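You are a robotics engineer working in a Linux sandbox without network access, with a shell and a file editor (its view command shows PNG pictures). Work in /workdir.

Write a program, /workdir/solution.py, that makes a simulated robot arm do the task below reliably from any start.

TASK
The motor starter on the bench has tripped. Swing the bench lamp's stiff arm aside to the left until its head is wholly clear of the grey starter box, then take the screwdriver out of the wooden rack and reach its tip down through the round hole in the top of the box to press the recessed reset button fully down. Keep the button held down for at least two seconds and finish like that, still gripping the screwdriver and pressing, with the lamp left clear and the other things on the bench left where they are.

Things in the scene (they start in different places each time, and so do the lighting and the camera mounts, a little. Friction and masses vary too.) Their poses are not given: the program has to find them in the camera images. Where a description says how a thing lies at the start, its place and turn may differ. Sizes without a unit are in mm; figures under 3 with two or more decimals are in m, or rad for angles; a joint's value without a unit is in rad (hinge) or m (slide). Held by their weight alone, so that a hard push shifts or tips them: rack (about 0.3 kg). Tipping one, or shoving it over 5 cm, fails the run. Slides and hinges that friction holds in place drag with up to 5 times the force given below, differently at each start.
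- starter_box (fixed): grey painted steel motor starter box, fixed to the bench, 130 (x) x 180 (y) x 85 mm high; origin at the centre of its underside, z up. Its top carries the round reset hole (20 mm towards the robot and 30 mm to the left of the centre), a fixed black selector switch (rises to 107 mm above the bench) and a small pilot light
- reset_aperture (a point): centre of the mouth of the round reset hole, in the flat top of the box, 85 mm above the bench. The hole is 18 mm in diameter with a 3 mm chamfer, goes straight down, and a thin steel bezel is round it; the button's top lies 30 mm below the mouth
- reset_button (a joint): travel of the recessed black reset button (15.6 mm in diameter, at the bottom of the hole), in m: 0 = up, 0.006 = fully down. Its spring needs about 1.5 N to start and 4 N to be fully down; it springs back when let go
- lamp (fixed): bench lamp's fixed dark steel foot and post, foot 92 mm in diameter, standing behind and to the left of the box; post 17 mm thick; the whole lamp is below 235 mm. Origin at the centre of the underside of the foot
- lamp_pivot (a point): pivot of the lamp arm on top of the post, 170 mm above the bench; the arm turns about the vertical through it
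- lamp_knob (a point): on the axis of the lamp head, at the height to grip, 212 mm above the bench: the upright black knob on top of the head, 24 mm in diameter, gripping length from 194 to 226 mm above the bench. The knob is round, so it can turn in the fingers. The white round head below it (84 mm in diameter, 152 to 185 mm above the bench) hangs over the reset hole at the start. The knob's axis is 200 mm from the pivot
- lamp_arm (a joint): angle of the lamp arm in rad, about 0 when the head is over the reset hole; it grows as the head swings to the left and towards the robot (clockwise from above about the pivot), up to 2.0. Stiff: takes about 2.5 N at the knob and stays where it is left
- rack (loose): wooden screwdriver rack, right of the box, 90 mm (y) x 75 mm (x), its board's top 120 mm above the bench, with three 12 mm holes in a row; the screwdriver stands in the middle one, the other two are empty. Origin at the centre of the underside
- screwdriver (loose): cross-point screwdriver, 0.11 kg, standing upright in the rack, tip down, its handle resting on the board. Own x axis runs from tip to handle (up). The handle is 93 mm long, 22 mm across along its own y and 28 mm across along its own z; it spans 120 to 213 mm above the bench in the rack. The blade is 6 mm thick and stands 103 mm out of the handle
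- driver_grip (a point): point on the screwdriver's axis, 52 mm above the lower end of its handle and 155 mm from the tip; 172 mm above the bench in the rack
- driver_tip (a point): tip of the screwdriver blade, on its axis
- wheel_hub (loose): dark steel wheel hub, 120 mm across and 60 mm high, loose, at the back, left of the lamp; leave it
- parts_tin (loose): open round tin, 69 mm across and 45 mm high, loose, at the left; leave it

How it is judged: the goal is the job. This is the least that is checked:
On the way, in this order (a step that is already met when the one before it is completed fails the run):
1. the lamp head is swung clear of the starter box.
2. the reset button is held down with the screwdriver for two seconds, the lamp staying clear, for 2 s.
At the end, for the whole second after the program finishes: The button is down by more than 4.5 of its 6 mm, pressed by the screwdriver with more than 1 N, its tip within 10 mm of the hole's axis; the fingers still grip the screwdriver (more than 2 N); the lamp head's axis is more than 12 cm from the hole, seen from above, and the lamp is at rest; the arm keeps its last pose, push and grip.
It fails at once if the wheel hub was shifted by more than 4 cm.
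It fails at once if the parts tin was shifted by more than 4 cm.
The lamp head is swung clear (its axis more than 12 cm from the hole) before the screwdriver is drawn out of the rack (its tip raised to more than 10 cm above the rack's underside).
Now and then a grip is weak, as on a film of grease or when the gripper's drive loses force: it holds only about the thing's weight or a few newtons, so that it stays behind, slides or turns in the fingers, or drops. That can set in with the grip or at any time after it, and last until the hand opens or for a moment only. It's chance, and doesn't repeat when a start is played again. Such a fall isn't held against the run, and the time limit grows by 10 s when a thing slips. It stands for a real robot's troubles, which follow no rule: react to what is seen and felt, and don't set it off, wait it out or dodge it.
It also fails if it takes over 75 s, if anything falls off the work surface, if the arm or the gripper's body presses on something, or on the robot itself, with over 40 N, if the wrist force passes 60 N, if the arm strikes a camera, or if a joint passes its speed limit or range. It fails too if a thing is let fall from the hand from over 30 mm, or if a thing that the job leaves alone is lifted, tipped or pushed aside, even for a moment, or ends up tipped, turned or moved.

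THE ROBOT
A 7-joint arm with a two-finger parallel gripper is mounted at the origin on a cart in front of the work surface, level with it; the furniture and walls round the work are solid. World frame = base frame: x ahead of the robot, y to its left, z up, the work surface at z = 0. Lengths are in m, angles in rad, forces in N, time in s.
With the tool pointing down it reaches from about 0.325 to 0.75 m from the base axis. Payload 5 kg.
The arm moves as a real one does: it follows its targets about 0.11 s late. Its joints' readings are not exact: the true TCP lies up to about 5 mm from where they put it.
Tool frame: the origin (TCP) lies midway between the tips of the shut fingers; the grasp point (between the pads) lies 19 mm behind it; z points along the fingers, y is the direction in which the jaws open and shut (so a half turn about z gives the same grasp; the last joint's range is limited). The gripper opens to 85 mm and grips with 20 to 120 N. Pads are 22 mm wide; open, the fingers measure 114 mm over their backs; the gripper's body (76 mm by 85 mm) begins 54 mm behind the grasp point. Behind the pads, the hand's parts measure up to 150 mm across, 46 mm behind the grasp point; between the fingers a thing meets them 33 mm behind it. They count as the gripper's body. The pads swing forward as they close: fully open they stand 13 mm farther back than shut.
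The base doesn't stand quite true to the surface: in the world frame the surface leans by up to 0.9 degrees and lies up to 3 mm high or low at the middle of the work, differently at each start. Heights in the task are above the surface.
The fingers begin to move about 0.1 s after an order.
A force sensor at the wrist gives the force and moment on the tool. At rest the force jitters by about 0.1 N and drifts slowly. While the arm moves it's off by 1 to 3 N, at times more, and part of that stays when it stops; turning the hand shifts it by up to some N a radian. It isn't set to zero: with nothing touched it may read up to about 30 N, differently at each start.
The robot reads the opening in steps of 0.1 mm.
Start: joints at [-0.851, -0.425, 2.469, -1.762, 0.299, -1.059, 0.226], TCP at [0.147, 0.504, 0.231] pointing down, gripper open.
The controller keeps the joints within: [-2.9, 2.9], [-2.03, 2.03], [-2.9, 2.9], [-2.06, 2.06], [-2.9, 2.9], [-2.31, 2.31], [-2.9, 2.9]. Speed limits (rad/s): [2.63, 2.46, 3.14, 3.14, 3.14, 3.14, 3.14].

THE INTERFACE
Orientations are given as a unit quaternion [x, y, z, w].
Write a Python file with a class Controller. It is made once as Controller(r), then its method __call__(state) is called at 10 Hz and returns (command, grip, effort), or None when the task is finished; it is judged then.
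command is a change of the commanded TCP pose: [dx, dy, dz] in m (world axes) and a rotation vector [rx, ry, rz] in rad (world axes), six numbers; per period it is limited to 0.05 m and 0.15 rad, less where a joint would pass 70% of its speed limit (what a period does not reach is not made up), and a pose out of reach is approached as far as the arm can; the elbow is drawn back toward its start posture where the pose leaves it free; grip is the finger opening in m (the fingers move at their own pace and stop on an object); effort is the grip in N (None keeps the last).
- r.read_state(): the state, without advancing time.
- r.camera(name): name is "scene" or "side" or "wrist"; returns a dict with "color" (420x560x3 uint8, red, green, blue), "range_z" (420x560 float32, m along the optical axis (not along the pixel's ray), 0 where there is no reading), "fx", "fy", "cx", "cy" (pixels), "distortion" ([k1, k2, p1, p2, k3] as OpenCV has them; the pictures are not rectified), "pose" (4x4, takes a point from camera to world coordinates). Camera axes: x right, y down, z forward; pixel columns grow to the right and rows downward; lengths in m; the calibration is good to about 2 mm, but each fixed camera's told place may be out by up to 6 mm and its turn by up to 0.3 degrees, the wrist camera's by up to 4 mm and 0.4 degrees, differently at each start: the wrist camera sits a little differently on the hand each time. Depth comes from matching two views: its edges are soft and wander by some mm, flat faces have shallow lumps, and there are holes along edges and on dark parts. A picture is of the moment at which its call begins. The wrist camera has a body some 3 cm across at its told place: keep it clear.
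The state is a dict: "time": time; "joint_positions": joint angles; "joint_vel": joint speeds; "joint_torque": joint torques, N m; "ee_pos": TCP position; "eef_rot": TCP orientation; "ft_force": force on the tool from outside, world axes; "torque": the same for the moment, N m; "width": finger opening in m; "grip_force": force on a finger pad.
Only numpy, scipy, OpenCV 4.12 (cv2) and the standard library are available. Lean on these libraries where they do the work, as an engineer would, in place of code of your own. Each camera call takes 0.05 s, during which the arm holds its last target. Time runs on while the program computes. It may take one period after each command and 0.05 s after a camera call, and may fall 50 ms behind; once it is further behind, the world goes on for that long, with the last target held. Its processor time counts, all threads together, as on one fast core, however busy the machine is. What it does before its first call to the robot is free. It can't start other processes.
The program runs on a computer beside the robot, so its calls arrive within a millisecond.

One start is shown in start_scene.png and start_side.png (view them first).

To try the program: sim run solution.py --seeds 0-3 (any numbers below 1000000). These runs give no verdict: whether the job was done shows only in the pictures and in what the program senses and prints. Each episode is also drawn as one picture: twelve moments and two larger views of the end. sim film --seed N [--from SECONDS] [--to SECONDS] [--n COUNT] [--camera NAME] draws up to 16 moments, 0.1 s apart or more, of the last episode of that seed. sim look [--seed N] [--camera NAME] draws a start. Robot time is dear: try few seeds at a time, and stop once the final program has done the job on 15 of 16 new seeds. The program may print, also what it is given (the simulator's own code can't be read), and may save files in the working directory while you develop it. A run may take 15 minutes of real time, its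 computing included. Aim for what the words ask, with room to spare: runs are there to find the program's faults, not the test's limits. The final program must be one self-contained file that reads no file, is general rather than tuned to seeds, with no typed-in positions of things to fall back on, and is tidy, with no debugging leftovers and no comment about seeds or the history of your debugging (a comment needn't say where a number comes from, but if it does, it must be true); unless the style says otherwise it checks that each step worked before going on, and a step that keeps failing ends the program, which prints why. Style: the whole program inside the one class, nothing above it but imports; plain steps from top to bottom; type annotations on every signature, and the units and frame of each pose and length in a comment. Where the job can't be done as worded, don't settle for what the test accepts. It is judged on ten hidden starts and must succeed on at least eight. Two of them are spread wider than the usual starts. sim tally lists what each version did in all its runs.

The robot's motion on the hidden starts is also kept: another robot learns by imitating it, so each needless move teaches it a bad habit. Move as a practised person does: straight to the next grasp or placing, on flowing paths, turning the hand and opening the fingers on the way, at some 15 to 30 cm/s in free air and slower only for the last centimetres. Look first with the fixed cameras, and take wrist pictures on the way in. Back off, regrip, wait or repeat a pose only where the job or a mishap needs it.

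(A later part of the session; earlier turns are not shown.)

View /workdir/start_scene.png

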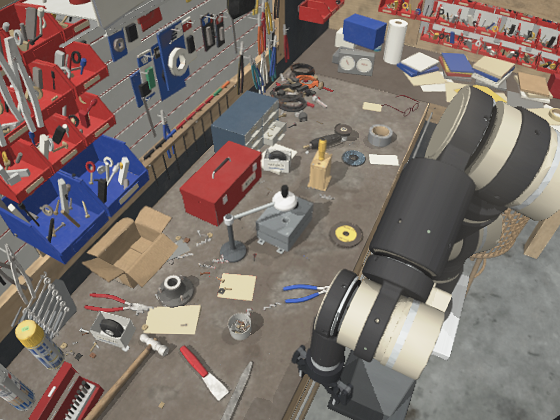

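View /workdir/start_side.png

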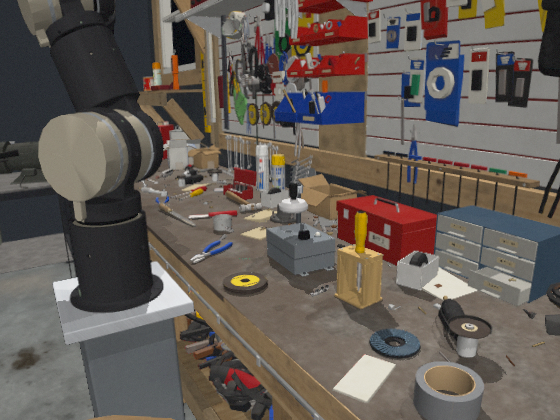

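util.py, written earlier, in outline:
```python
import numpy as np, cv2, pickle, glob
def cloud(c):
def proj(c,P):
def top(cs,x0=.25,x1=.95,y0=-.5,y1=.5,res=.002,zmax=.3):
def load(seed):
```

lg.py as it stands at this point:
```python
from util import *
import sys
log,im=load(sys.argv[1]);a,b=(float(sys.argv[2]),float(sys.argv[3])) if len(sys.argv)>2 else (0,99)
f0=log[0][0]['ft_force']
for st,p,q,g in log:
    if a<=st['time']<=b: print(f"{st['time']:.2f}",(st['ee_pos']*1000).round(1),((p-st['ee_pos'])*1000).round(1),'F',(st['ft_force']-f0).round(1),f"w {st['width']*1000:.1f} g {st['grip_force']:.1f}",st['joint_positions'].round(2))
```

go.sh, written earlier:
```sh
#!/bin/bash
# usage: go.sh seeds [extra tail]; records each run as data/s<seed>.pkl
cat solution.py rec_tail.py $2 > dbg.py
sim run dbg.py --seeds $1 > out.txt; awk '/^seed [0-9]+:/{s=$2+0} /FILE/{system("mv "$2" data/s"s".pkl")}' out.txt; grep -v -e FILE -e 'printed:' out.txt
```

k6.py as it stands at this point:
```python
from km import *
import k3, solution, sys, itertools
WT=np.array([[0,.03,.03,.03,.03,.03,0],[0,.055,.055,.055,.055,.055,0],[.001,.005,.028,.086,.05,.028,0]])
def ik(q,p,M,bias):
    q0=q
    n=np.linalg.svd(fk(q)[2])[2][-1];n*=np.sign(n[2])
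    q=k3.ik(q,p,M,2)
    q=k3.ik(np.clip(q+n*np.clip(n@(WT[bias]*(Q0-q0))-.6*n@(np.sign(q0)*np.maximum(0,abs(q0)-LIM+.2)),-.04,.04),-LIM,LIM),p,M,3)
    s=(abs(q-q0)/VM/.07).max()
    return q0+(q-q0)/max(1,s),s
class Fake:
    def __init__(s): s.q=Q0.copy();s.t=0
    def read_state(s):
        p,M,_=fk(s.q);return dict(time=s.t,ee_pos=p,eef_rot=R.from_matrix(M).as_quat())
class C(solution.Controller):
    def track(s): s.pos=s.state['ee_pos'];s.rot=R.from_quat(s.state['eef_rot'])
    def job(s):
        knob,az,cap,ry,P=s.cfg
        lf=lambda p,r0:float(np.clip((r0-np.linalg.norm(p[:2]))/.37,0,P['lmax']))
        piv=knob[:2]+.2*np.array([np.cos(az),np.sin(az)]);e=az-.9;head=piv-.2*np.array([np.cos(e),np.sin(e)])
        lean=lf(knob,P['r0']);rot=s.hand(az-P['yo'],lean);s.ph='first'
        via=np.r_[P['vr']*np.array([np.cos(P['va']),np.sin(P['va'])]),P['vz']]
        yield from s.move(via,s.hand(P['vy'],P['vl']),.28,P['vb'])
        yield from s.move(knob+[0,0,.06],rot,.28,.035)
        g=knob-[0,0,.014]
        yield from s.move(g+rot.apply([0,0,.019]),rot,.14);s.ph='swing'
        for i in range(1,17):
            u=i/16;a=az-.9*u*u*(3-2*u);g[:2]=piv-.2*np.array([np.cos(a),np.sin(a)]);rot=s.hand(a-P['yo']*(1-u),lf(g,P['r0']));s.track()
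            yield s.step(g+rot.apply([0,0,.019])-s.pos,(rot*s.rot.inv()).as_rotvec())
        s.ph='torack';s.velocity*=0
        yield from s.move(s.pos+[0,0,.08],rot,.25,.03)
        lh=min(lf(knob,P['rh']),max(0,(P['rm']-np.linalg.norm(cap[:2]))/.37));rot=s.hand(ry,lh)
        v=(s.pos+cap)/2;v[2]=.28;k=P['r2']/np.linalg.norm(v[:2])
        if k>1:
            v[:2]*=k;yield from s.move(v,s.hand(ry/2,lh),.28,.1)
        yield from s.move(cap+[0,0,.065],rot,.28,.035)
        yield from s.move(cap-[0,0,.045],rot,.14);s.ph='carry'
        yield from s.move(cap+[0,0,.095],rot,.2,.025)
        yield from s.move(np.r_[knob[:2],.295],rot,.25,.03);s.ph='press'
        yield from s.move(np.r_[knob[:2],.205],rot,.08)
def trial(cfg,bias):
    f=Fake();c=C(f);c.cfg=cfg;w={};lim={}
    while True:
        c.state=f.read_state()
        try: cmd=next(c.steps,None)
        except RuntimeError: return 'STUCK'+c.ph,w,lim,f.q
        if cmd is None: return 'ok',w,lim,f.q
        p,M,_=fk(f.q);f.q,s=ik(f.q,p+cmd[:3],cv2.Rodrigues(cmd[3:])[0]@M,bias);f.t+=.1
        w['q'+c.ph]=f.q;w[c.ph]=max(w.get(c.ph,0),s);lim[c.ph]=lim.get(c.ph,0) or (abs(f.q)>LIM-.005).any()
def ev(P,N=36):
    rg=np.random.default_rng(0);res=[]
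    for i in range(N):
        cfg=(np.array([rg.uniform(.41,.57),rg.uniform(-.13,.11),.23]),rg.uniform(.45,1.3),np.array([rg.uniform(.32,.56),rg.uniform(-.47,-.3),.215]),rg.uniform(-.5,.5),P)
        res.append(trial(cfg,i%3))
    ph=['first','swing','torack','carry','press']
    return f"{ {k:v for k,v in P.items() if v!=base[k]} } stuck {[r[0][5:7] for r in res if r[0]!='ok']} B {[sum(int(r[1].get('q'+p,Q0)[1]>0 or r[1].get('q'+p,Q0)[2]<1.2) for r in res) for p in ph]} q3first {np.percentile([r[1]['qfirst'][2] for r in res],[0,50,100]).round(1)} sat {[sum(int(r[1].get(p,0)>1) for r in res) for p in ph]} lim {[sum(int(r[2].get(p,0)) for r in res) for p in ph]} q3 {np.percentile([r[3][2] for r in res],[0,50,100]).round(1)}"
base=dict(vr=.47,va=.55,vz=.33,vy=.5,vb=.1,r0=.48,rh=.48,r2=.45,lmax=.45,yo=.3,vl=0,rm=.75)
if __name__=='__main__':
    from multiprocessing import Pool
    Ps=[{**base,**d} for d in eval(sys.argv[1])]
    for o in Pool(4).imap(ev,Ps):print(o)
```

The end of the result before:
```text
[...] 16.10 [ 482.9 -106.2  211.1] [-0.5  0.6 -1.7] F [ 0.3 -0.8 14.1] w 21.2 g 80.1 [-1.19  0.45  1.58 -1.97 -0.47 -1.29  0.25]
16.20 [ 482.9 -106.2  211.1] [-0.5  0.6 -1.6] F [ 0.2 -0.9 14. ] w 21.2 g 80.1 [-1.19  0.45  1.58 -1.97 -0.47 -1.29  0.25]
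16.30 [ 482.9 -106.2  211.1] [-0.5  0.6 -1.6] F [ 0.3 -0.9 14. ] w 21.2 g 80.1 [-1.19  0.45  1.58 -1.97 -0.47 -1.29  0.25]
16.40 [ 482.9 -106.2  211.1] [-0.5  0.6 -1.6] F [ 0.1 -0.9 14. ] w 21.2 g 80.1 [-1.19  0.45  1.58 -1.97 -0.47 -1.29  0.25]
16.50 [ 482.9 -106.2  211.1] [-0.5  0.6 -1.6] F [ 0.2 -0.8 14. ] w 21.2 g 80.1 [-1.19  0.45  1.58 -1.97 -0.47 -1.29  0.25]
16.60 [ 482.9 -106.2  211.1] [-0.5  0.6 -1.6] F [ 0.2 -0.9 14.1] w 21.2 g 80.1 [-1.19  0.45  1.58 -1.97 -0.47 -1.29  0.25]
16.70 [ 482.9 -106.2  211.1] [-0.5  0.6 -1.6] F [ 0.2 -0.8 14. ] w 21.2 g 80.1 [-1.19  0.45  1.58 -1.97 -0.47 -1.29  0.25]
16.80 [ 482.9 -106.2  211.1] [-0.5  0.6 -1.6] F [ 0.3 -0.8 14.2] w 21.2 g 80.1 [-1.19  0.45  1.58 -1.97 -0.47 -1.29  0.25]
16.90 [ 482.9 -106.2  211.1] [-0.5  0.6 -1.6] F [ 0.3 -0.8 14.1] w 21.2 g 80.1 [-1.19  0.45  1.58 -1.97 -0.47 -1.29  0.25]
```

```bash
cd /workdir; ./go.sh 4-13 | grep -v -e 'DBG coarse' -e drawn -e 'DBG knob' | cut -c1-210
```

```text
seed 4: ran (18.35 s)
  peaks (forces smoothed over 0.04 s; joint_speed as a share of its limit): {'wrist_N': 17.87, 'joint_speed': 0.56}
    DBG box -0.01643742972213257 0.12863066145487306 0.1827622605736727
    DBG swing 0.8097382648179069 0.7400000000000001 [ 0.0021 -0.0018  0.0005] 0.04459129339362108 0.1599895333386391
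    DBG cap [ 0.4658 -0.4094  0.2187] [ 3.1416  0.0948 -0.1446] 0.021168 78.01838636398315 [-1.3748  0.8089  1.3609 -1.5077 -0.7827 -1.5574  0.1466]
    DBG lifted (array([-0.0034, -0.0002, -0.0427], dtype=float32), array([0.0786, 0.0023, 0.9969]))
    DBG tip [0.0129 0.0012 0.1564] [0.0813 0.0069 0.9967] hole [0.4834 0.0577 0.0871]
    DBG tip [0.0117 0.0014 0.1566] [0.0761 0.0072 0.9971] hole [0.4833 0.0578 0.0863]
    DBG end 0.03578313718884554 [-1.2316  0.1199 15.0238] 0.021168 80.23066878318787 (array([-0.0034, -0.0001, -0.0427], dtype=float32), array([0.0792, 0.0046, 0.9968])) [-0.9299  0.4507  1.6171 -1.9822 -0.4104
    Done: the lamp is clear and the button is held down.
seed 5: ran (18.25 s)
  peaks (forces smoothed over 0.04 s; joint_speed as a share of its limit): {'wrist_N': 17.58, 'joint_speed': 0.56}
    DBG box 0.06897759912657161 0.12756452458868567 0.1798674723510293
    DBG swing 1.0459681010250816 0.8600000000000001 [ 0.0013 -0.0025  0.002 ] 0.040709159752199915 0.15750613208317338
    DBG cap [ 0.4217 -0.3669  0.2123] [ 3.1416  0.1652 -0.2183] 0.021168 78.04751873016357 [-1.4172  0.7281  1.3629 -1.679  -0.6877 -1.5089  0.2807]
    DBG lifted (array([-0.0039, -0.0001, -0.0356], dtype=float32), array([0.1649, 0.0022, 0.9863]))
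    DBG tip [0.0286 0.0005 0.1614] [0.1637 0.0037 0.9865] hole [ 0.4568 -0.0534  0.0857]
    DBG tip [0.0287 0.0008 0.1614] [0.1644 0.0045 0.9864] hole [ 0.4573 -0.0525  0.0854]
    DBG end 0.036883543028948335 [-0.8415  0.1227 15.0834] 0.020944 83.03325891494751 (array([-0.0041, -0.0001, -0.0355], dtype=float32), array([0.1629, 0.0013, 0.9866])) [-1.1541  0.4711  1.6266 -1.9553 -0.367
    Done: the lamp is clear and the button is held down.
seed 6: ran (18.05 s)
  peaks (forces smoothed over 0.04 s; joint_speed as a share of its limit): {'wrist_N': 18.77, 'joint_speed': 0.56}
    DBG box 0.21947470070090164 0.13071937155243635 0.18199531724470386
    DBG swing 1.0804934461172424 0.8000000000000002 [ 0.0028 -0.0012  0.0014] 0.04785228403220652 0.1609163500188944
    DBG cap [ 0.3792 -0.431   0.2226] [ 3.1416  0.1174 -0.3726] 0.021168 77.97283887863159 [-1.5537  0.7004  1.3439 -1.6563 -0.6712 -1.4716  0.263 ]
    DBG lifted (array([-0.0047,  0.0001, -0.0432], dtype=float32), array([0.0966, 0.0017, 0.9953]))
    DBG tip [0.0158 0.0009 0.1557] [0.1034 0.0049 0.9946] hole [ 0.4707 -0.0935  0.0913]
    DBG tip [0.0159 0.0014 0.1556] [0.1036 0.0072 0.9946] hole [ 0.4714 -0.0925  0.0905]
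    DBG end 0.03467722833633463 [-1.3018 -0.4463 14.9487] 0.021168 80.23200273513794 (array([-0.0049, -0.0001, -0.0431], dtype=float32), array([0.0994, 0.0023, 0.995 ])) [-1.2375  0.4612  1.6224 -1.9595 -0.3983
    Done: the lamp is clear and the button is held down.
seed 7: ran (17.95 s)
  peaks (forces smoothed over 0.04 s; joint_speed as a share of its limit): {'wrist_N': 15.57, 'joint_speed': 0.56}
    DBG box -0.32370989366022146 0.12806769862860556 0.18036552697296027
    DBG swing 0.579839693778965 0.7600000000000001 [ 0.0014 -0.001   0.0019] 0.045554719857478256 0.16191148919186493
    DBG cap [ 0.5225 -0.394   0.2152] [ 3.1416  0.0758 -0.1159] 0.021168 77.89673924446106 [-1.249   0.8826  1.3542 -1.371  -0.8493 -1.6082  0.1452]
    DBG lifted (array([-0.0031, -0.0007, -0.0427], dtype=float32), array([0.0705, 0.0018, 0.9975]))
    DBG tip [ 0.0122 -0.001   0.1565] [ 0.0706 -0.0062  0.9975] hole [ 0.4903 -0.0403  0.0885]
    DBG tip [ 0.0125 -0.0011  0.1565] [ 0.0778 -0.0058  0.997 ] hole [ 0.4905 -0.0397  0.0881]
    DBG end 0.03233556054312836 [-0.5634 -0.0156 15.181 ] 0.021056 84.28050756454468 (array([-0.0023, -0.0003, -0.0397], dtype=float32), array([0.0737, 0.0008, 0.9973])) [-1.0887  0.4585  1.5948 -1.9517 -0.4345
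    Done: the lamp is clear and the button is held down.
seed 8: ran (18.15 s)
  peaks (forces smoothed over 0.04 s; joint_speed as a share of its limit): {'wrist_N': 15.23, 'joint_speed': 0.56}
    DBG box 0.08036224244082127 0.1295965391029733 0.17882772892817453
    DBG swing 1.0746971170837452 0.9200000000000002 [ 0.0012 -0.0027  0.0003] 0.04339370787902214 0.15794494349653246
    DBG cap [ 0.4745 -0.3178  0.2203] [3.1416 0.     0.0822] 0.021168 78.13331365585327 [-1.433   0.6292  1.4348 -1.829  -0.6575 -1.2831  0.1021]
    DBG lifted (array([-0.0014, -0.0004, -0.0423], dtype=float32), array([-0.0034, -0.0004,  1.    ]))
    DBG tip [-0.0028  0.0013  0.1577] [-0.0115  0.0089  0.9999] hole [ 0.5293 -0.0089  0.0887]
    DBG tip [-0.0028  0.0011  0.1577] [-0.007   0.0075  0.9999] hole [ 0.5289 -0.0085  0.0883]
    DBG end 0.03712828384503852 [-1.646   0.1269 16.1647] 0.021168 80.21287322044373 (array([-0.0013, -0.0005, -0.0423], dtype=float32), array([-0.0055,  0.0003,  1.    ])) [-1.0171  0.4944  1.5883 -1.9425 -0.5
    Done: the lamp is clear and the button is held down.
seed 9: ran (18.45 s)
  peaks (forces smoothed over 0.04 s; joint_speed as a share of its limit): {'wrist_N': 13.09, 'joint_speed': 0.56}
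    DBG box 0.39900434860608214 0.12899178240451664 0.1802193005620265
    DBG swing 1.463760379419701 0.9400000000000002 [ 0.0034 -0.0013  0.0007] 0.04331629962935118 0.15810792264473145
    DBG cap [ 0.518  -0.3836  0.2205] [ 3.1416  0.0307 -0.0859] 0.021168 78.0698561668396 [-1.2869  0.8067  1.3313 -1.4733 -0.7826 -1.4975  0.1309]
    DBG lifted (array([-0.0015, -0.0001, -0.0423], dtype=float32), array([0.0221, 0.0064, 0.9997]))
    DBG tip [0.0038 0.002  0.1576] [0.0271 0.0106 0.9996] hole [ 0.508  -0.0506  0.0881]
    DBG tip [0.0031 0.0017 0.1576] [0.0231 0.0089 0.9997] hole [ 0.5077 -0.0493  0.0877]
    DBG end 0.03654823364846774 [-0.8853 -0.2498 15.1038] 0.021168 79.95897173881531 (array([-0.0015, -0.0001, -0.0423], dtype=float32), array([0.0366, 0.0036, 0.9993])) [-1.1079  0.4564  1.5824 -1.9643 -0.465 
    Done: the lamp is clear and the button is held down.
seed 10: ran (18.25 s)
  peaks (forces smoothed over 0.04 s; joint_speed as a share of its limit): {'wrist_N': 16.63, 'joint_speed': 0.56}
    DBG box 0.08669506474308317 0.12952289492299002 0.1795436848487009
    DBG swing 1.0573001083007982 0.9200000000000002 [ 0.0023 -0.0016  0.0026] 0.04383688947084217 0.15914978629837606
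    DBG cap [ 0.5001 -0.3079  0.2156] [ 3.1416  0.1119 -0.19  ] 0.021168 78.73538732528687 [-1.2614  0.76    1.3785 -1.6192 -0.7176 -1.5065  0.3867]
    DBG lifted (array([-0.0042, -0.0002, -0.0427], dtype=float32), array([0.0888, 0.0054, 0.996 ]))
    DBG tip [0.015  0.0004 0.1562] [0.0955 0.0032 0.9954] hole [0.4818 0.0036 0.0869]
    DBG tip [0.0149 0.001  0.1562] [0.0948 0.006  0.9955] hole [0.4813 0.0043 0.0862]
    DBG end 0.03555610448500551 [-1.5429  0.0646 15.0666] 0.021168 80.20644307136536 (array([-0.0042, -0.0002, -0.0428], dtype=float32), array([0.0884, 0.0031, 0.9961])) [-1.0326  0.4552  1.6102 -1.9749 -0.4028
    Done: the lamp is clear and the button is held down.
seed 11: ran (17.65 s)
  peaks (forces smoothed over 0.04 s; joint_speed as a share of its limit): {'wrist_N': 13.95, 'joint_speed': 0.56}
    DBG box 0.13238394015410312 0.1304453310621766 0.18387669011286292
    DBG swing 0.9072067922563248 0.6400000000000001 [ 0.0009 -0.0021 -0.0009] 0.044642777363857335 0.16084016926729597
    DBG cap [ 0.4353 -0.2912  0.2156] [ 3.1416  0.1074 -0.0462] 0.021168 78.15863370895386 [-1.4108  0.5944  1.427  -1.885  -0.6035 -1.3353  0.2622]
    DBG lifted (array([-0.0039, -0.0004, -0.0423], dtype=float32), array([0.1085, 0.0002, 0.9941]))
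    DBG tip [0.0172 0.0011 0.1564] [0.1058 0.0077 0.9944] hole [0.481  0.0414 0.0827]
    DBG tip [0.0175 0.0015 0.1563] [0.1074 0.0094 0.9942] hole [0.4819 0.042  0.0823]
    DBG end 0.0358581948737727 [-0.4178 -1.8428 15.4813] 0.021168 80.1848316192627 (array([-0.0038, -0.0003, -0.0423], dtype=float32), array([0.1093, 0.003 , 0.994 ])) [-0.9405  0.4914  1.6112 -1.9616 -0.4268 -
    Done: the lamp is clear and the button is held down.
seed 12: ran (18.55 s)
  peaks (forces smoothed over 0.04 s; joint_speed as a share of its limit): {'wrist_N': 19.58, 'joint_speed': 0.56}
    DBG box 0.3089189632820304 0.12957140799098132 0.18131763186720706
    DBG swing 1.1032219845065727 0.7000000000000001 [ 0.0014 -0.0019 -0.0012] 0.04156968000869384 0.15798145807200653
    DBG cap [ 0.4377 -0.3749  0.2232] [ 3.1416  0.     -0.7241] 0.021168 77.9905092716217 [-1.4852  0.6003  1.3263 -1.7839 -0.6178 -1.2571  0.7201]
    DBG lifted (array([-0.    , -0.0004, -0.0446], dtype=float32), array([0.0019, 0.0049, 1.    ]))
    DBG tip [0.0016 0.0005 0.1554] [0.0083 0.0042 1.    ] hole [0.5726 0.0867 0.0892]
    DBG tip [0.002  0.0004 0.1554] [0.0105 0.0036 0.9999] hole [0.5732 0.0866 0.0884]
    DBG end 0.03495809478168094 [-0.838   0.2913 14.6333] 0.021168 80.24736642837524 (array([ 0.0001, -0.0004, -0.0446], dtype=float32), array([0.0052, 0.0026, 1.    ])) [-0.7093  0.6233  1.4784 -1.7474 -0.6236
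    Done: the lamp is clear and the button is held down.
seed 13: ran (17.35 s)
  peaks (forces smoothed over 0.04 s; joint_speed as a share of its limit): {'wrist_N': 13.85, 'joint_speed': 0.56}
    DBG box -0.11322442690277332 0.12759478045642447 0.1825492433086232
    DBG swing 0.6845942575914596 0.6200000000000001 [ 0.0017 -0.0015  0.0006] 0.042200595298997536 0.1589130973678243
    DBG cap [ 0.5539 -0.3439  0.2183] [ 3.1416  0.     -0.1494] 0.021168 78.54595899581909 [-1.2296  0.8169  1.3568 -1.4918 -0.8032 -1.4697  0.2842]
    DBG lifted (array([-0.0011, -0.0005, -0.0394], dtype=float32), array([-0.0006,  0.0024,  1.    ]))
    DBG tip [-0.0018  0.0009  0.1605] [-0.0015  0.0057  1.    ] hole [ 0.54   -0.1051  0.0882]
    DBG tip [-0.0019  0.001   0.1605] [-0.0026  0.006   1.    ] hole [ 0.5397 -0.1041  0.0881]
    DBG end 0.036361497507903046 [-1.1683 -0.3942 15.1782] 0.020944 82.87677884101868 (array([-0.0014, -0.0002, -0.0394], dtype=float32), array([-0.    ,  0.0006,  1.    ])) [-1.1295  0.547   1.5396 -1.8572 -0.
    Done: the lamp is clear and the button is held down.
10 run
```

```bash
cd /workdir; cat > gl.py <<'E'
from util import *
import sys
for s in sys.argv[1:]:
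    log,im=load(s);out=[];pv=None
    for st,p,q,g in log:
        if g==0:
            k=(round(st['width']*1000,1),st['grip_force'])
            if pv is None or k[0]!=pv[0] or abs(k[1]-pv[1])>2.5: out.append(f"{st['time']:.1f}s z{st['ee_pos'][2]*1000:.0f} y{st['ee_pos'][1]*1000:.0f} w{k[0]} g{k[1]:.1f}")
            pv=k
    print(s,' | '.join(out[2:]))
E
python3 gl.py 0 1 2 3 4 5 6 7 8 9 10 11 12 13; python3 lg.py 5 8.2 10 | cut -c1-110; python3 lg.py 7 11.3 15 | cut -c1-110
```

```text
0 8.9s z176 y-440 w21.8 g8.9 | 9.1s z176 y-440 w21.2 g79.4
1 8.8s z177 y-331 w21.8 g10.3 | 8.8s z177 y-331 w21.2 g79.9
2 8.9s z170 y-396 w21.8 g10.2 | 9.1s z171 y-396 w21.2 g78.1
3 8.6s z171 y-339 w21.8 g15.0 | 8.7s z171 y-340 w21.2 g77.9
4 8.6s z176 y-408 w21.8 g11.6 | 8.7s z177 y-409 w21.2 g78.0
5 8.8s z170 y-366 w21.8 g11.5 | 8.9s z170 y-366 w21.2 g78.0 | 9.2s z177 y-365 w21.8 g10.4 | 9.2s z194 y-365 w20.9 g80.6
6 8.7s z180 y-430 w21.8 g11.6 | 8.8s z181 y-430 w21.2 g78.0
7 8.8s z173 y-394 w21.8 g12.8 | 8.8s z173 y-394 w21.2 g77.9 | 12.0s z247 y-41 w21.8 g10.7 | 12.1s z245 y-41 w21.1 g81.6
8 8.8s z178 y-317 w21.7 g8.3 | 8.8s z178 y-318 w21.2 g78.1
9 8.8s z178 y-383 w21.8 g13.4 | 8.9s z179 y-383 w21.2 g78.1
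10 8.8s z173 y-307 w21.8 g10.3 | 8.9s z173 y-307 w21.2 g78.7
11 8.1s z173 y-291 w21.8 g9.4 | 8.2s z173 y-291 w21.2 g78.2
12 8.4s z180 y-374 w21.8 g12.1 | 8.6s z180 y-375 w21.2 g78.0
13 8.2s z176 y-344 w21.8 g13.3 | 8.3s z176 y-344 w21.2 g78.5 | 8.4s z177 y-343 w21.1 g78.4 | 8.6s z183 y-343 w21.8 g14.7 | 8.7s z200 y-343 w20.9 g80.6
8.25 [ 415.8 -363.1  205.5] [  2.   -2.3 -27.6] F [ 1.9  0.9 -0.2] w 50.0 g 0.0 [-1.43  0.67  1.37 -1.64 -0.63
8.35 [ 416.5 -363.4  190.3] [  1.8  -2.5 -20.8] F [ 1.7 -0.2 -0.3] w 50.0 g 0.0 [-1.42  0.69  1.37 -1.65 -0.65
8.45 [ 417.5 -363.7  177.8] [  1.1  -2.4 -11.3] F [ 1.8 -0.  -1. ] w 50.0 g 0.0 [-1.42  0.71  1.36 -1.67 -0.67
8.55 [ 418.1 -364.1  170.1] [ 0.4 -1.8 -3.6] F [ 1.8  0.4 -0.8] w 50.0 g 0.0 [-1.41  0.73  1.36 -1.67 -0.68 -1
8.65 [ 418.5 -364.9  167.8] [ 0.  -1.  -1.3] F [ 1.6 -0.3 -0.4] w 50.0 g 0.0 [-1.41  0.73  1.36 -1.68 -0.68 -1
8.75 [ 418.9 -365.5  168.6] [-0.3 -0.3 -2.2] F [ 1.8 -0.6 -0.1] w 36.7 g 0.0 [-1.41  0.73  1.36 -1.68 -0.69 -1
8.85 [ 419.5 -365.9  169.8] [-1.   0.1 -3.3] F [1.4 1.7 6.4] w 21.8 g 11.5 [-1.42  0.73  1.36 -1.68 -0.69 -1.5
8.95 [ 419.5 -366.2  170. ] [-0.7  0.2  6.3] F [ 1.3 -0.3 -0.6] w 21.2 g 78.0 [-1.42  0.73  1.36 -1.68 -0.69 -
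9.05 [ 418.6 -366.2  170.4] [ 0.1  0.1 24.7] F [ 1.  -0.8 -1.6] w 21.2 g 78.6 [-1.42  0.73  1.37 -1.68 -0.69 -
9.15 [ 417.5 -364.8  176.8] [ 0.9 -1.  40.5] F [ 1.1 -0.5 -1.3] w 21.8 g 10.4 [-1.42  0.72  1.37 -1.67 -0.68 -
9.25 [ 418.1 -364.9  193.9] [ 0.3 -0.8 45.7] F [ 0.8 -0.9 -1.9] w 20.9 g 80.6 [-1.43  0.7   1.39 -1.64 -0.65 -
9.35 [ 418.6 -366.1  217.5] [-0.1  0.2 45. ] F [ 2.6  0.9 -1. ] w 20.9 g 80.6 [-1.44  0.68  1.41 -1.61 -0.63 -
9.45 [ 418.8 -367.   241.6] [-0.2  0.8 40.6] F [ 0.3  1.1 -1.7] w 20.9 g 80.8 [-1.44  0.65  1.43 -1.57 -0.61 -
9.55 [ 418.8 -367.3  263.9] [ 0.7  8.2 33.8] F [ 1.5  0.  -1.8] w 20.9 g 80.8 [-1.45  0.63  1.44 -1.53 -0.59 -
9.70 [ 419.8 -365.7  284.8] [ 1.6 22.  22. ] F [ 2.1 -1.  -0.4] w 20.9 g 80.9 [-1.45  0.61  1.46 -1.49 -0.58 -
9.80 [ 419.  -357.1  291.9] [ 4.6 36.3 17.4] F [ 0.8 -2.8 -1.7] w 20.9 g 80.9 [-1.45  0.6   1.47 -1.49 -0.56 -
9.90 [ 421.5 -341.7  299.7] [ 5.3 49.6  7.5] F [ 0.8 -0.3 -0.6] w 20.9 g 80.9 [-1.45  0.57  1.49 -1.5  -0.53 -
10.00 [ 423.9 -319.8  304.4] [ 6.  56.4  1.1] F [ 0.3 -1.1  0.1] w 20.9 g 80.9 [-1.45  0.54  1.51 -1.53 -0.49 
11.40 [489.5 -45.5 277.3] [  0.5   3.8 -17.9] F [-0.7 -0.4 -1.2] w 21.2 g 78.1 [-1.17  0.35  1.66 -1.83 -0.31 
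11.50 [490.4 -45.1 269.6] [ -0.3   4.7 -17.9] F [ 0.1 -0.7 -0.7] w 21.2 g 78.1 [-1.16  0.37  1.65 -1.85 -0.33 
11.60 [490.  -43.4 260. ] [  0.1   3.6 -11. ] F [-0.  -1.3 -0.5] w 21.2 g 78.1 [-1.15  0.38  1.64 -1.86 -0.35 
11.70 [489.8 -40.5 252.4] [ 0.3  0.8 -5.6] F [-0.5 -0.4 -1.1] w 21.2 g 78.1 [-1.13  0.4   1.64 -1.88 -0.36 -1.
11.80 [490.  -38.7 249.1] [ 0.  -1.  -4.5] F [-0.3 -0.9 -1.4] w 21.2 g 78.1 [-1.13  0.4   1.64 -1.88 -0.36 -1.
11.90 [490.5 -39.5 248. ] [-0.4 -0.2 -5.6] F [-0.5  0.2 -0.7] w 21.2 g 78.8 [-1.13  0.4   1.63 -1.89 -0.37 -1.
12.00 [490.5 -40.9 246.6] [-0.5  1.2 -6.4] F [-0.2 -0.7 -1. ] w 21.8 g 10.7 [-1.13  0.4   1.63 -1.89 -0.37 -1.
12.10 [490.5 -41.4 244.5] [-0.4  1.7 -6.6] F [-0.1 -0.8 -1. ] w 21.1 g 81.6 [-1.12  0.41  1.63 -1.9  -0.38 -1.
12.20 [490.4 -41.1 242. ] [-0.4  1.4 -6.2] F [ 0.1 -0.8 -0.7] w 21.1 g 81.6 [-1.12  0.41  1.63 -1.9  -0.38 -1.
12.30 [490.3 -40.5 239.3] [-0.3  0.9 -5.7] F [ 0.1 -0.7 -1. ] w 21.1 g 81.7 [-1.12  0.42  1.63 -1.91 -0.38 -1.
12.40 [490.3 -40.3 236.9] [-0.2  0.6 -5.5] F [-0.4 -0.7 -0.9] w 21.1 g 81.7 [-1.12  0.42  1.62 -1.91 -0.39 -1.
12.50 [490.3 -40.3 234.8] [-0.3  0.6 -5.6] F [-0.8 -0.8 -0.8] w 21.1 g 81.7 [-1.11  0.42  1.62 -1.91 -0.39 -1.
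12.60 [490.4 -40.4 232.7] [-0.3  0.7 -5.8] F [ 0.  -1.  -1.4] w 21.1 g 81.7 [-1.11  0.43  1.62 -1.92 -0.4  -1.
12.70 [490.4 -40.4 230.6] [-0.3  0.7 -5.8] F [-0.4 -0.5 -0.6] w 21.1 g 81.7 [-1.11  0.43  1.62 -1.92 -0.4  -1.
12.80 [490.4 -40.4 228.4] [-0.3  0.7 -5.8] F [ 0.  -0.8 -0.6] w 21.1 g 81.7 [-1.11  0.43  1.61 -1.93 -0.4  -1.
12.90 [490.3 -40.4 226.1] [-0.3  0.7 -5.7] F [-0.3 -0.3 -0.5] w 21.1 g 81.7 [-1.1   0.44  1.61 -1.93 -0.41 -1.
13.00 [490.3 -40.4 223.9] [-0.3  0.7 -4.7] F [-0.  -0.6 -0.8] w 21.1 g 81.7 [-1.1   0.44  1.61 -1.93 -0.41 -1.
13.10 [490.3 -40.3 221.8] [-0.2  0.6 -3.8] F [-0.1 -0.8 -0.6] w 21.1 g 81.7 [-1.1   0.44  1.61 -1.94 -0.42 -1.
13.20 [490.3 -40.2 220.4] [-0.2  0.6 -3.6] F [-0.1 -0.9 -1. ] w 21.1 g 81.7 [-1.1   0.45  1.61 -1.94 -0.42 -1.
13.30 [490.4 -40.3 219.3] [-0.3  0.6 -3.8] F [ 0.2 -0.9 -0.9] w 21.1 g 81.7 [-1.1   0.45  1.6  -1.94 -0.42 -1.
13.40 [490.4 -40.4 218.3] [-0.4  0.7 -3.6] F [-0.6 -0.7  0.9] w 21.1 g 82.3 [-1.1   0.45  1.6  -1.94 -0.42 -1.
13.50 [490.4 -40.4 217.1] [-0.4  0.7 -3.1] F [-0.2 -0.3  1.4] w 21.1 g 82.3 [-1.09  0.45  1.6  -1.94 -0.43 -1.
13.60 [490.4 -40.4 216.1] [-0.3  0.7 -2.8] F [ 0.1 -0.9  1.6] w 21.1 g 82.3 [-1.09  0.45  1.6  -1.95 -0.43 -1.
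13.70 [490.4 -40.4 215.4] [-0.3  0.7 -2.6] F [-0.1 -1.   2.1] w 21.1 g 82.4 [-1.09  0.45  1.6  -1.95 -0.43 -1.
13.80 [490.4 -40.4 214.8] [-0.3  0.7 -2.4] F [ 0.  -0.7  2.5] w 21.1 g 82.4 [-1.09  0.46  1.6  -1.95 -0.43 -1.
13.90 [490.4 -40.4 214.3] [-0.3  0.7 -2.4] F [-0.3 -0.6  2.4] w 21.1 g 82.4 [-1.09  0.46  1.6  -1.95 -0.43 -1.
14.00 [490.4 -40.4 213.8] [-0.3  0.7 -2.4] F [-0.2 -0.5  2.6] w 21.1 g 82.4 [-1.09  0.46  1.6  -1.95 -0.43 -1.
14.10 [490.4 -40.4 213.3] [-0.3  0.7 -2.3] F [ 0.  -0.4  2.9] w 21.1 g 82.4 [-1.09  0.46  1.6  -1.95 -0.43 -1.
14.20 [490.4 -40.4 212.9] [-0.4  0.7 -1.9] F [-0.3 -0.6  8.8] w 21.1 g 83.0 [-1.09  0.46  1.6  -1.95 -0.43 -1.
14.30 [490.6 -40.4 212.7] [-0.5  0.7 -1.7] F [-0.9 -0.8 14.5] w 21.1 g 84.1 [-1.09  0.46  1.59 -1.95 -0.43 -1.
14.40 [490.6 -40.3 212.7] [-0.6  0.7 -1.6] F [-0.9 -0.9 15.5] w 21.1 g 84.3 [-1.09  0.46  1.59 -1.95 -0.43 -1.
14.50 [490.6 -40.3 212.7] [-0.6  0.7 -1.6] F [-1.  -0.9 15.5] w 21.1 g 84.3 [-1.09  0.46  1.59 -1.95 -0.43 -1.
14.60 [490.6 -40.3 212.7] [-0.6  0.7 -1.6] F [-1.1 -0.9 15.6] w 21.1 g 84.3 [-1.09  0.46  1.59 -1.95 -0.43 -1.
14.70 [490.6 -40.3 212.7] [-0.6  0.7 -1.5] F [-1.  -0.9 15.5] w 21.1 g 84.3 [-1.09  0.46  1.59 -1.95 -0.43 -1.
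14.80 [490.6 -40.4 212.7] [-0.6  0.7 -1.5] F [-1.  -0.9 15.6] w 21.1 g 84.3 [-1.09  0.46  1.59 -1.95 -0.43 -1.
14.90 [490.6 -40.3 212.7] [-0.6  0.7 -1.5] F [-1.  -0.8 15.6] w 21.1 g 84.3 [-1.09  0.46  1.59 -1.95 -0.43 -1.
15.00 [490.6 -40.3 212.7] [-0.6  0.7 -1.4] F [-1.  -0.9 15.5] w 21.1 g 84.3 [-1.09  0.46  1.59 -1.95 -0.43 -1.
```

```bash
cd /workdir; cat > drop_tail.py <<'E'

_Rec = Controller
class Controller(_Rec):
    t0 = None
    def __call__(s, st):
        o = super().__call__(st)
        if s.t0 is None and s.holding:
            lo, hi = map(float, open('delay.txt').read().split())
            s.t0 = st['time'] + np.random.default_rng().uniform(lo, hi); print('DBG drop after', round(s.t0 - st['time'], 2))
        if o is not None and s.t0 is not None and s.t0 <= st['time'] < s.t0 + 0.25 and s.holding:
            return o[0], 0.026, o[2]
        return o
E
cat > peek_tail.py <<'E'

_Drop = Controller
class Controller(_Drop):
    def survey_driver(s):
        if s.t0 is None: return super().survey_driver()
        for n in ('scene','side','wrist'): s.look(n)
        raise RuntimeError('peek')
    def move(s, *a, **k):
        if s.t0 is not None and not s.holding:
            yield from super().move(np.r_[s.pos[:2], .34], s.rot, .2); yield from s.wait(1.0)
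        else: yield from super().move(*a, **k)
E
echo 0.8 2.4 > delay.txt; ./go.sh 20-25 "drop_tail.py peek_tail.py" | grep -v -e 'DBG [cbkslt]' -e drawn
cat > v9.py <<'E'
from util import *
T=[]
for s in range(20,26):
    log,im=load(s)
    T.append(np.vstack([cv2.resize(im[-3][2]['color'][110:320,170:450,::-1],(560,420)),im[-1][2]['color'][...,::-1]]))
sheet(T,3)
E
python3 v9.py
```

View /workdir/pics/a.png

```text
seed 20: ran (13.65 s)
  peaks (forces smoothed over 0.04 s; joint_speed as a share of its limit): {'wrist_N': 10.27, 'joint_speed': 0.56}
    DBG drop after 0.84
    Mishap at 10.4 s: the screwdriver is not in the fingers.
    Stopped: peek.
seed 21: ran (13.85 s)
  peaks (forces smoothed over 0.04 s; joint_speed as a share of its limit): {'wrist_N': 10.96, 'joint_speed': 0.59}
    DBG drop after 1.7
    Mishap at 10.6 s: the screwdriver is not in the fingers.
    Stopped: peek.
seed 22: ran (13.7 s)
  peaks (forces smoothed over 0.04 s; joint_speed as a share of its limit): {'wrist_N': 10.59, 'joint_speed': 0.56}
    DBG drop after 1.5
    Mishap at 10.9 s: the screwdriver is not in the fingers.
    Stopped: peek.
seed 23: ran (14.35 s)
  peaks (forces smoothed over 0.04 s; joint_speed as a share of its limit): {'wrist_N': 9.5, 'joint_speed': 0.56}
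    DBG drop after 2.31
    Mishap at 11.2 s: the screwdriver is not in the fingers.
    Stopped: peek.
seed 24: ran (13.45 s)
  peaks (forces smoothed over 0.04 s; joint_speed as a share of its limit): {'wrist_N': 9.92, 'joint_speed': 0.56}
    DBG drop after 1.0
    Mishap at 10.2 s: the screwdriver is not in the fingers.
    Stopped: peek.
seed 25: ran (14.45 s)
  peaks (forces smoothed over 0.04 s; joint_speed as a share of its limit): {'wrist_N': 11.18, 'joint_speed': 0.56}
    DBG drop after 1.89
    Mishap at 11.3 s: cannot see the screwdriver in the fingers.
    Stopped: peek.
6 run
```

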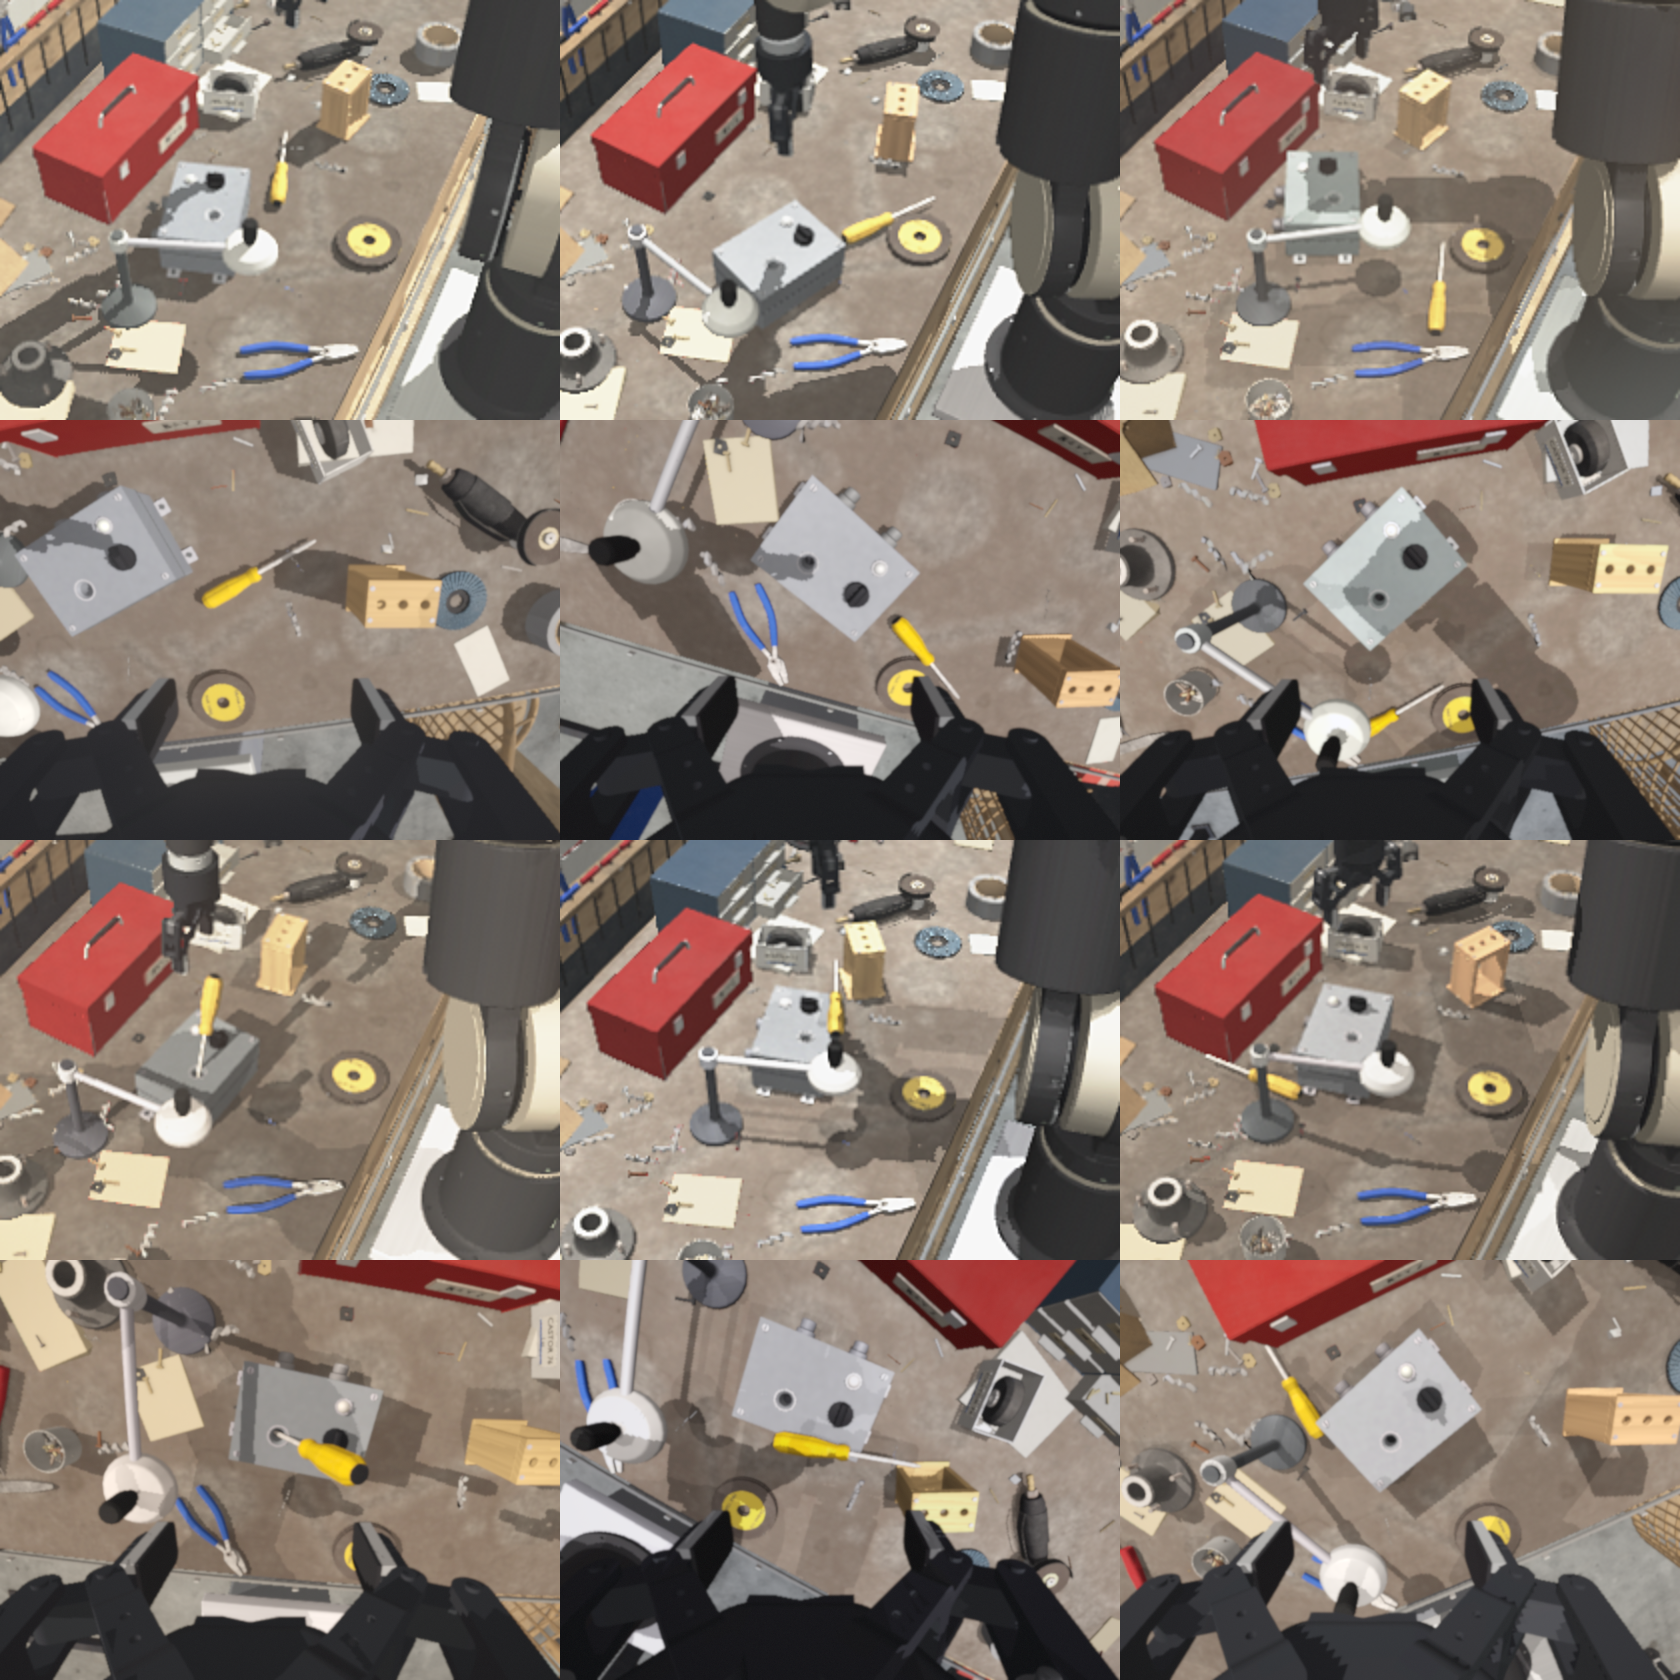

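```bash
cd /workdir; cat > k8.py <<'E'
from k6 import *
class C2(solution.Controller):
    def track(s): s.pos=s.state['ee_pos'];s.rot=R.from_quat(s.state['eef_rot'])
    def job(s):
        h,p,psi,phi,Y=s.cfg;s.ph='turn'
        yield from s.move(np.r_[p,.3],s.hand(psi/2,0),.25)
        rot=s.hand(psi,phi-np.pi/2)
        yield from s.move(np.r_[p,.3],rot,.25);s.ph='pick'
        yield from s.move(np.r_[p,.005],rot,.2)
        yield from s.move(np.r_[p,.3],rot,.2);s.ph='back'
        for y in np.linspace(psi,Y,3)[1:]: yield from s.move(np.r_[h+[0,-.05],.33],s.hand(y,0),.25)
        s.ph='lean';yield from s.move(np.r_[h,.3],s.hand(Y,phi),.25)
        s.ph='press';yield from s.move(np.r_[h,.2],s.hand(Y,phi),.1)
def tr(cfg):
    f=Fake();f.q=np.array([-1.32,.44,1.53,-1.63,-.45,-1.57,.1]);c=C2(f);c.cfg=cfg;w={}
    while True:
        c.state=f.read_state()
        try: cmd=next(c.steps,None)
        except RuntimeError: return 'STUCK'+c.ph,f.q
        if cmd is None: return 'ok',f.q
        p,M,_=fk(f.q);f.q,s=ik(f.q,p+cmd[:3],cv2.Rodrigues(cmd[3:])[0]@M,0)
def one(a): return a[0],a[1],a[2:],*tr(a)
from multiprocessing import Pool
A=[(np.array(h),np.array([.47,-.2]),-1.5,phi,Y) for Y in(-1.2,-1.57,-1.9,-2.2) for h in([.44,-.1],[.57,.08],[.55,-.1]) for phi in(.9,1.35)]
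A+=[(np.array([.5,0]),np.array(p),psi,1.35,-1.8) for p in([.47,-.2],[.36,.02],[.6,.1]) for psi in(-2.9,-2.5,-2.1,0,1.5,2.6,3.2)]
for o in Pool(4).imap(one,A):print(*o)
E
OMP_NUM_THREADS=1 python3 k8.py
```

```text
multiprocessing.pool.RemoteTraceback: 
"""
Traceback (most recent call last):
  File "/workdir/k8.py", line 22, in one
    def one(a): return a[0],a[1],a[2:],*tr(a)
                                        ~~^^^
  File "/workdir/k8.py", line 15, in tr
    f=Fake();f.q=np.array([-1.32,.44,1.53,-1.63,-.45,-1.57,.1]);c=C2(f);c.cfg=cfg;w={}
                                                                  ~~^^^
  File "/workdir/solution.py", line 40, in __init__
    self.idle_force = np.array(self.state["ft_force"])  # N, reading with nothing touched
                               ~~~~~~~~~~^^^^^^^^^^^^
KeyError: 'ft_force'
"""

The above exception was the direct cause of the following exception:

Traceback (most recent call last):
  File "/workdir/k8.py", line 26, in <module>
    for o in Pool(4).imap(one,A):print(*o)
             ~~~~~~~~~~~~^^^^^^^
KeyError: 'ft_force'
```

```bash
cd /workdir; sed -i 's/return dict(time=s.t,/return dict(ft_force=np.zeros(3),time=s.t,/' k6.py; OMP_NUM_THREADS=1 python3 k8.py
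```

```text
[ 0.44 -0.1 ] [ 0.47 -0.2 ] (-1.5, 0.9, -1.2) ok [-1.1869  0.9345  1.2152 -1.3938 -0.0291 -1.7261  1.2184]
[ 0.44 -0.1 ] [ 0.47 -0.2 ] (-1.5, 1.35, -1.2) ok [-1.2207  1.3635  1.4335 -1.0925 -0.0183 -2.0672  1.4205]
[0.57 0.08] [ 0.47 -0.2 ] (-1.5, 0.9, -1.2) ok [-0.8763  1.0757  1.4029 -1.234  -0.1505 -1.6219  1.5535]
[0.57 0.08] [ 0.47 -0.2 ] (-1.5, 1.35, -1.2) ok [-0.8906  1.4433  1.5796 -0.9418 -0.1075 -1.8957  1.5838]
[ 0.55 -0.1 ] [ 0.47 -0.2 ] (-1.5, 0.9, -1.2) ok [-0.9899  1.1789  1.4463 -0.9063 -0.2911 -2.0129  1.3994]
[ 0.55 -0.1 ] [ 0.47 -0.2 ] (-1.5, 1.35, -1.2) STUCKlean [-0.9877  1.211   1.5549 -0.4716  0.0023 -2.31    1.5732]
[ 0.44 -0.1 ] [ 0.47 -0.2 ] (-1.5, 0.9, -1.57) ok [-1.3451  0.7706  1.1116 -1.6419  0.1843 -1.395   1.2404]
[ 0.44 -0.1 ] [ 0.47 -0.2 ] (-1.5, 1.35, -1.57) ok [-1.4802  1.2261  1.3112 -1.4725  0.1413 -1.6149  1.3464]
[0.57 0.08] [ 0.47 -0.2 ] (-1.5, 0.9, -1.57) ok [-1.06    0.8627  1.3011 -1.6243  0.0833 -1.1321  1.6091]
[0.57 0.08] [ 0.47 -0.2 ] (-1.5, 1.35, -1.57) ok [-1.1999  1.3007  1.4521 -1.5219  0.0768 -1.2656  1.533 ]
[ 0.55 -0.1 ] [ 0.47 -0.2 ] (-1.5, 0.9, -1.57) ok [-1.2152  0.9826  1.2794 -1.3319 -0.0268 -1.5131  1.4874]
[ 0.55 -0.1 ] [ 0.47 -0.2 ] (-1.5, 1.35, -1.57) ok [-1.2839  1.3786  1.4713 -1.1065 -0.0088 -1.7537  1.5275]
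[ 0.44 -0.1 ] [ 0.47 -0.2 ] (-1.5, 0.9, -1.9) ok [-1.464   0.612   1.0426 -1.8752  0.4126 -1.1156  1.2102]
[ 0.44 -0.1 ] [ 0.47 -0.2 ] (-1.5, 1.35, -1.9) ok [-1.671   1.0903  1.2302 -1.7884  0.3286 -1.237   1.2195]
[0.57 0.08] [ 0.47 -0.2 ] (-1.5, 0.9, -1.9) ok [-1.1637  0.6661  1.2648 -1.922   0.346  -0.7347  1.6012]
[0.57 0.08] [ 0.47 -0.2 ] (-1.5, 1.35, -1.9) ok [-1.3734  1.1623  1.3993 -1.9118  0.3172 -0.7644  1.3885]
[ 0.55 -0.1 ] [ 0.47 -0.2 ] (-1.5, 0.9, -1.9) ok [-1.3668  0.8004  1.2142 -1.6589  0.1809 -1.1107  1.5213]
[ 0.55 -0.1 ] [ 0.47 -0.2 ] (-1.5, 1.35, -1.9) ok [-1.5272  1.2405  1.3761 -1.5662  0.1644 -1.2372  1.4514]
[ 0.44 -0.1 ] [ 0.47 -0.2 ] (-1.5, 0.9, -2.2) ok [-1.4508  0.4627  0.8549 -2.0463  0.7145 -0.9371  1.0719]
[ 0.44 -0.1 ] [ 0.47 -0.2 ] (-1.5, 1.35, -2.2) ok [-1.6968  0.9222  0.9946 -1.9979  0.6928 -1.0163  0.8775]
[0.57 0.08] [ 0.47 -0.2 ] (-1.5, 0.9, -2.2) ok [-1.0374  0.4718  0.9885 -2.06    0.8697 -0.5368  1.3055]
[0.57 0.08] [ 0.47 -0.2 ] (-1.5, 1.35, -2.2) ok [-1.2124  0.9213  0.9313 -2.04    1.1872 -0.7134  0.5866]
[ 0.55 -0.1 ] [ 0.47 -0.2 ] (-1.5, 0.9, -2.2) ok [-1.4452  0.6258  1.1637 -1.9129  0.4436 -0.7831  1.4805]
[ 0.55 -0.1 ] [ 0.47 -0.2 ] (-1.5, 1.35, -2.2) ok [-1.6633  1.1016  1.3032 -1.8933  0.4346 -0.8249  1.2611]
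[0.5 0. ] [ 0.47 -0.2 ] (-2.9, 1.35, -1.8) ok [-1.4538  1.1071  1.2645 -1.7965  0.348  -1.1038  1.2625]
[0.5 0. ] [ 0.47 -0.2 ] (-2.5, 1.35, -1.8) ok [-1.5222  1.1776  1.3911 -1.8422  0.2331 -1.0685  1.387 ]
[0.5 0. ] [ 0.47 -0.2 ] (-2.1, 1.35, -1.8) ok [-1.5412  1.2018  1.4281 -1.8557  0.1961 -1.0608  1.4273]
[0.5 0. ] [ 0.47 -0.2 ] (0, 1.35, -1.8) STUCKlean [-2.9    -1.2597  2.0204 -1.702   1.9425 -2.31    0.5911]
[0.5 0. ] [ 0.47 -0.2 ] (1.5, 1.35, -1.8) ok [-1.5272  1.1838  1.4008 -1.8457  0.2236 -1.0663  1.3974]
[0.5 0. ] [ 0.47 -0.2 ] (2.6, 1.35, -1.8) ok [-1.5113  1.1648  1.3703 -1.8346  0.2532 -1.0734  1.3651]
[0.5 0. ] [ 0.47 -0.2 ] (3.2, 1.35, -1.8) ok [-1.5102  1.1636  1.3683 -1.8339  0.2552 -1.0739  1.363 ]
[0.5 0. ] [0.36 0.02] (-2.9, 1.35, -1.8) STUCKlean [-2.9    -1.2597  2.0204 -1.702   1.9425 -2.31    0.5911]
[0.5 0. ] [0.36 0.02] (-2.5, 1.35, -1.8) STUCKpick [-1.9602 -2.03    1.4905 -2.06    1.721  -1.8668  1.6284]
[0.5 0. ] [0.36 0.02] (-2.1, 1.35, -1.8) STUCKpick [-1.9036 -2.03    1.476  -2.06    1.7206 -1.8085  1.2986]
[0.5 0. ] [0.36 0.02] (0, 1.35, -1.8) STUCKpick [-2.1065 -2.03    1.0769 -2.06    1.9136 -2.0643 -0.7546]
[0.5 0. ] [0.36 0.02] (1.5, 1.35, -1.8) ok [-1.4045  1.0684  1.1779 -1.7658  0.4173 -1.1338  1.1885]
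[0.5 0. ] [0.36 0.02] (2.6, 1.35, -1.8) ok [-1.4773  1.1288  1.3069 -1.8117  0.3114 -1.0907  1.302 ]
[0.5 0. ] [0.36 0.02] (3.2, 1.35, -1.8) ok [-1.4887  1.1402  1.3279 -1.8193  0.2926 -1.0846  1.3224]
[0.5 0. ] [0.6 0.1] (-2.9, 1.35, -1.8) ok [-0.8221  0.9862  0.2515 -1.4433  0.9497 -1.5579  0.7283]
[0.5 0. ] [0.6 0.1] (-2.5, 1.35, -1.8) ok [-1.3791  1.0515  1.1344 -1.7505  0.4496 -1.1501  1.1543]
[0.5 0. ] [0.6 0.1] (-2.1, 1.35, -1.8) ok [-1.4634  1.1156  1.2816 -1.8026  0.3334 -1.0983  1.2782]
[0.5 0. ] [0.6 0.1] (0, 1.35, -1.8) ok [-1.508   1.161   1.364  -1.8323  0.2592 -1.075   1.3586]
[0.5 0. ] [0.6 0.1] (1.5, 1.35, -1.8) ok [-1.5237  1.1795  1.3941 -1.8433  0.2302 -1.0678  1.3902]
[0.5 0. ] [0.6 0.1] (2.6, 1.35, -1.8) ok [-1.5074  1.1604  1.363  -1.832   0.2602 -1.0752  1.3575]
[0.5 0. ] [0.6 0.1] (3.2, 1.35, -1.8) ok [-1.5034  1.156   1.3555 -1.8292  0.2672 -1.0772  1.3499]
```

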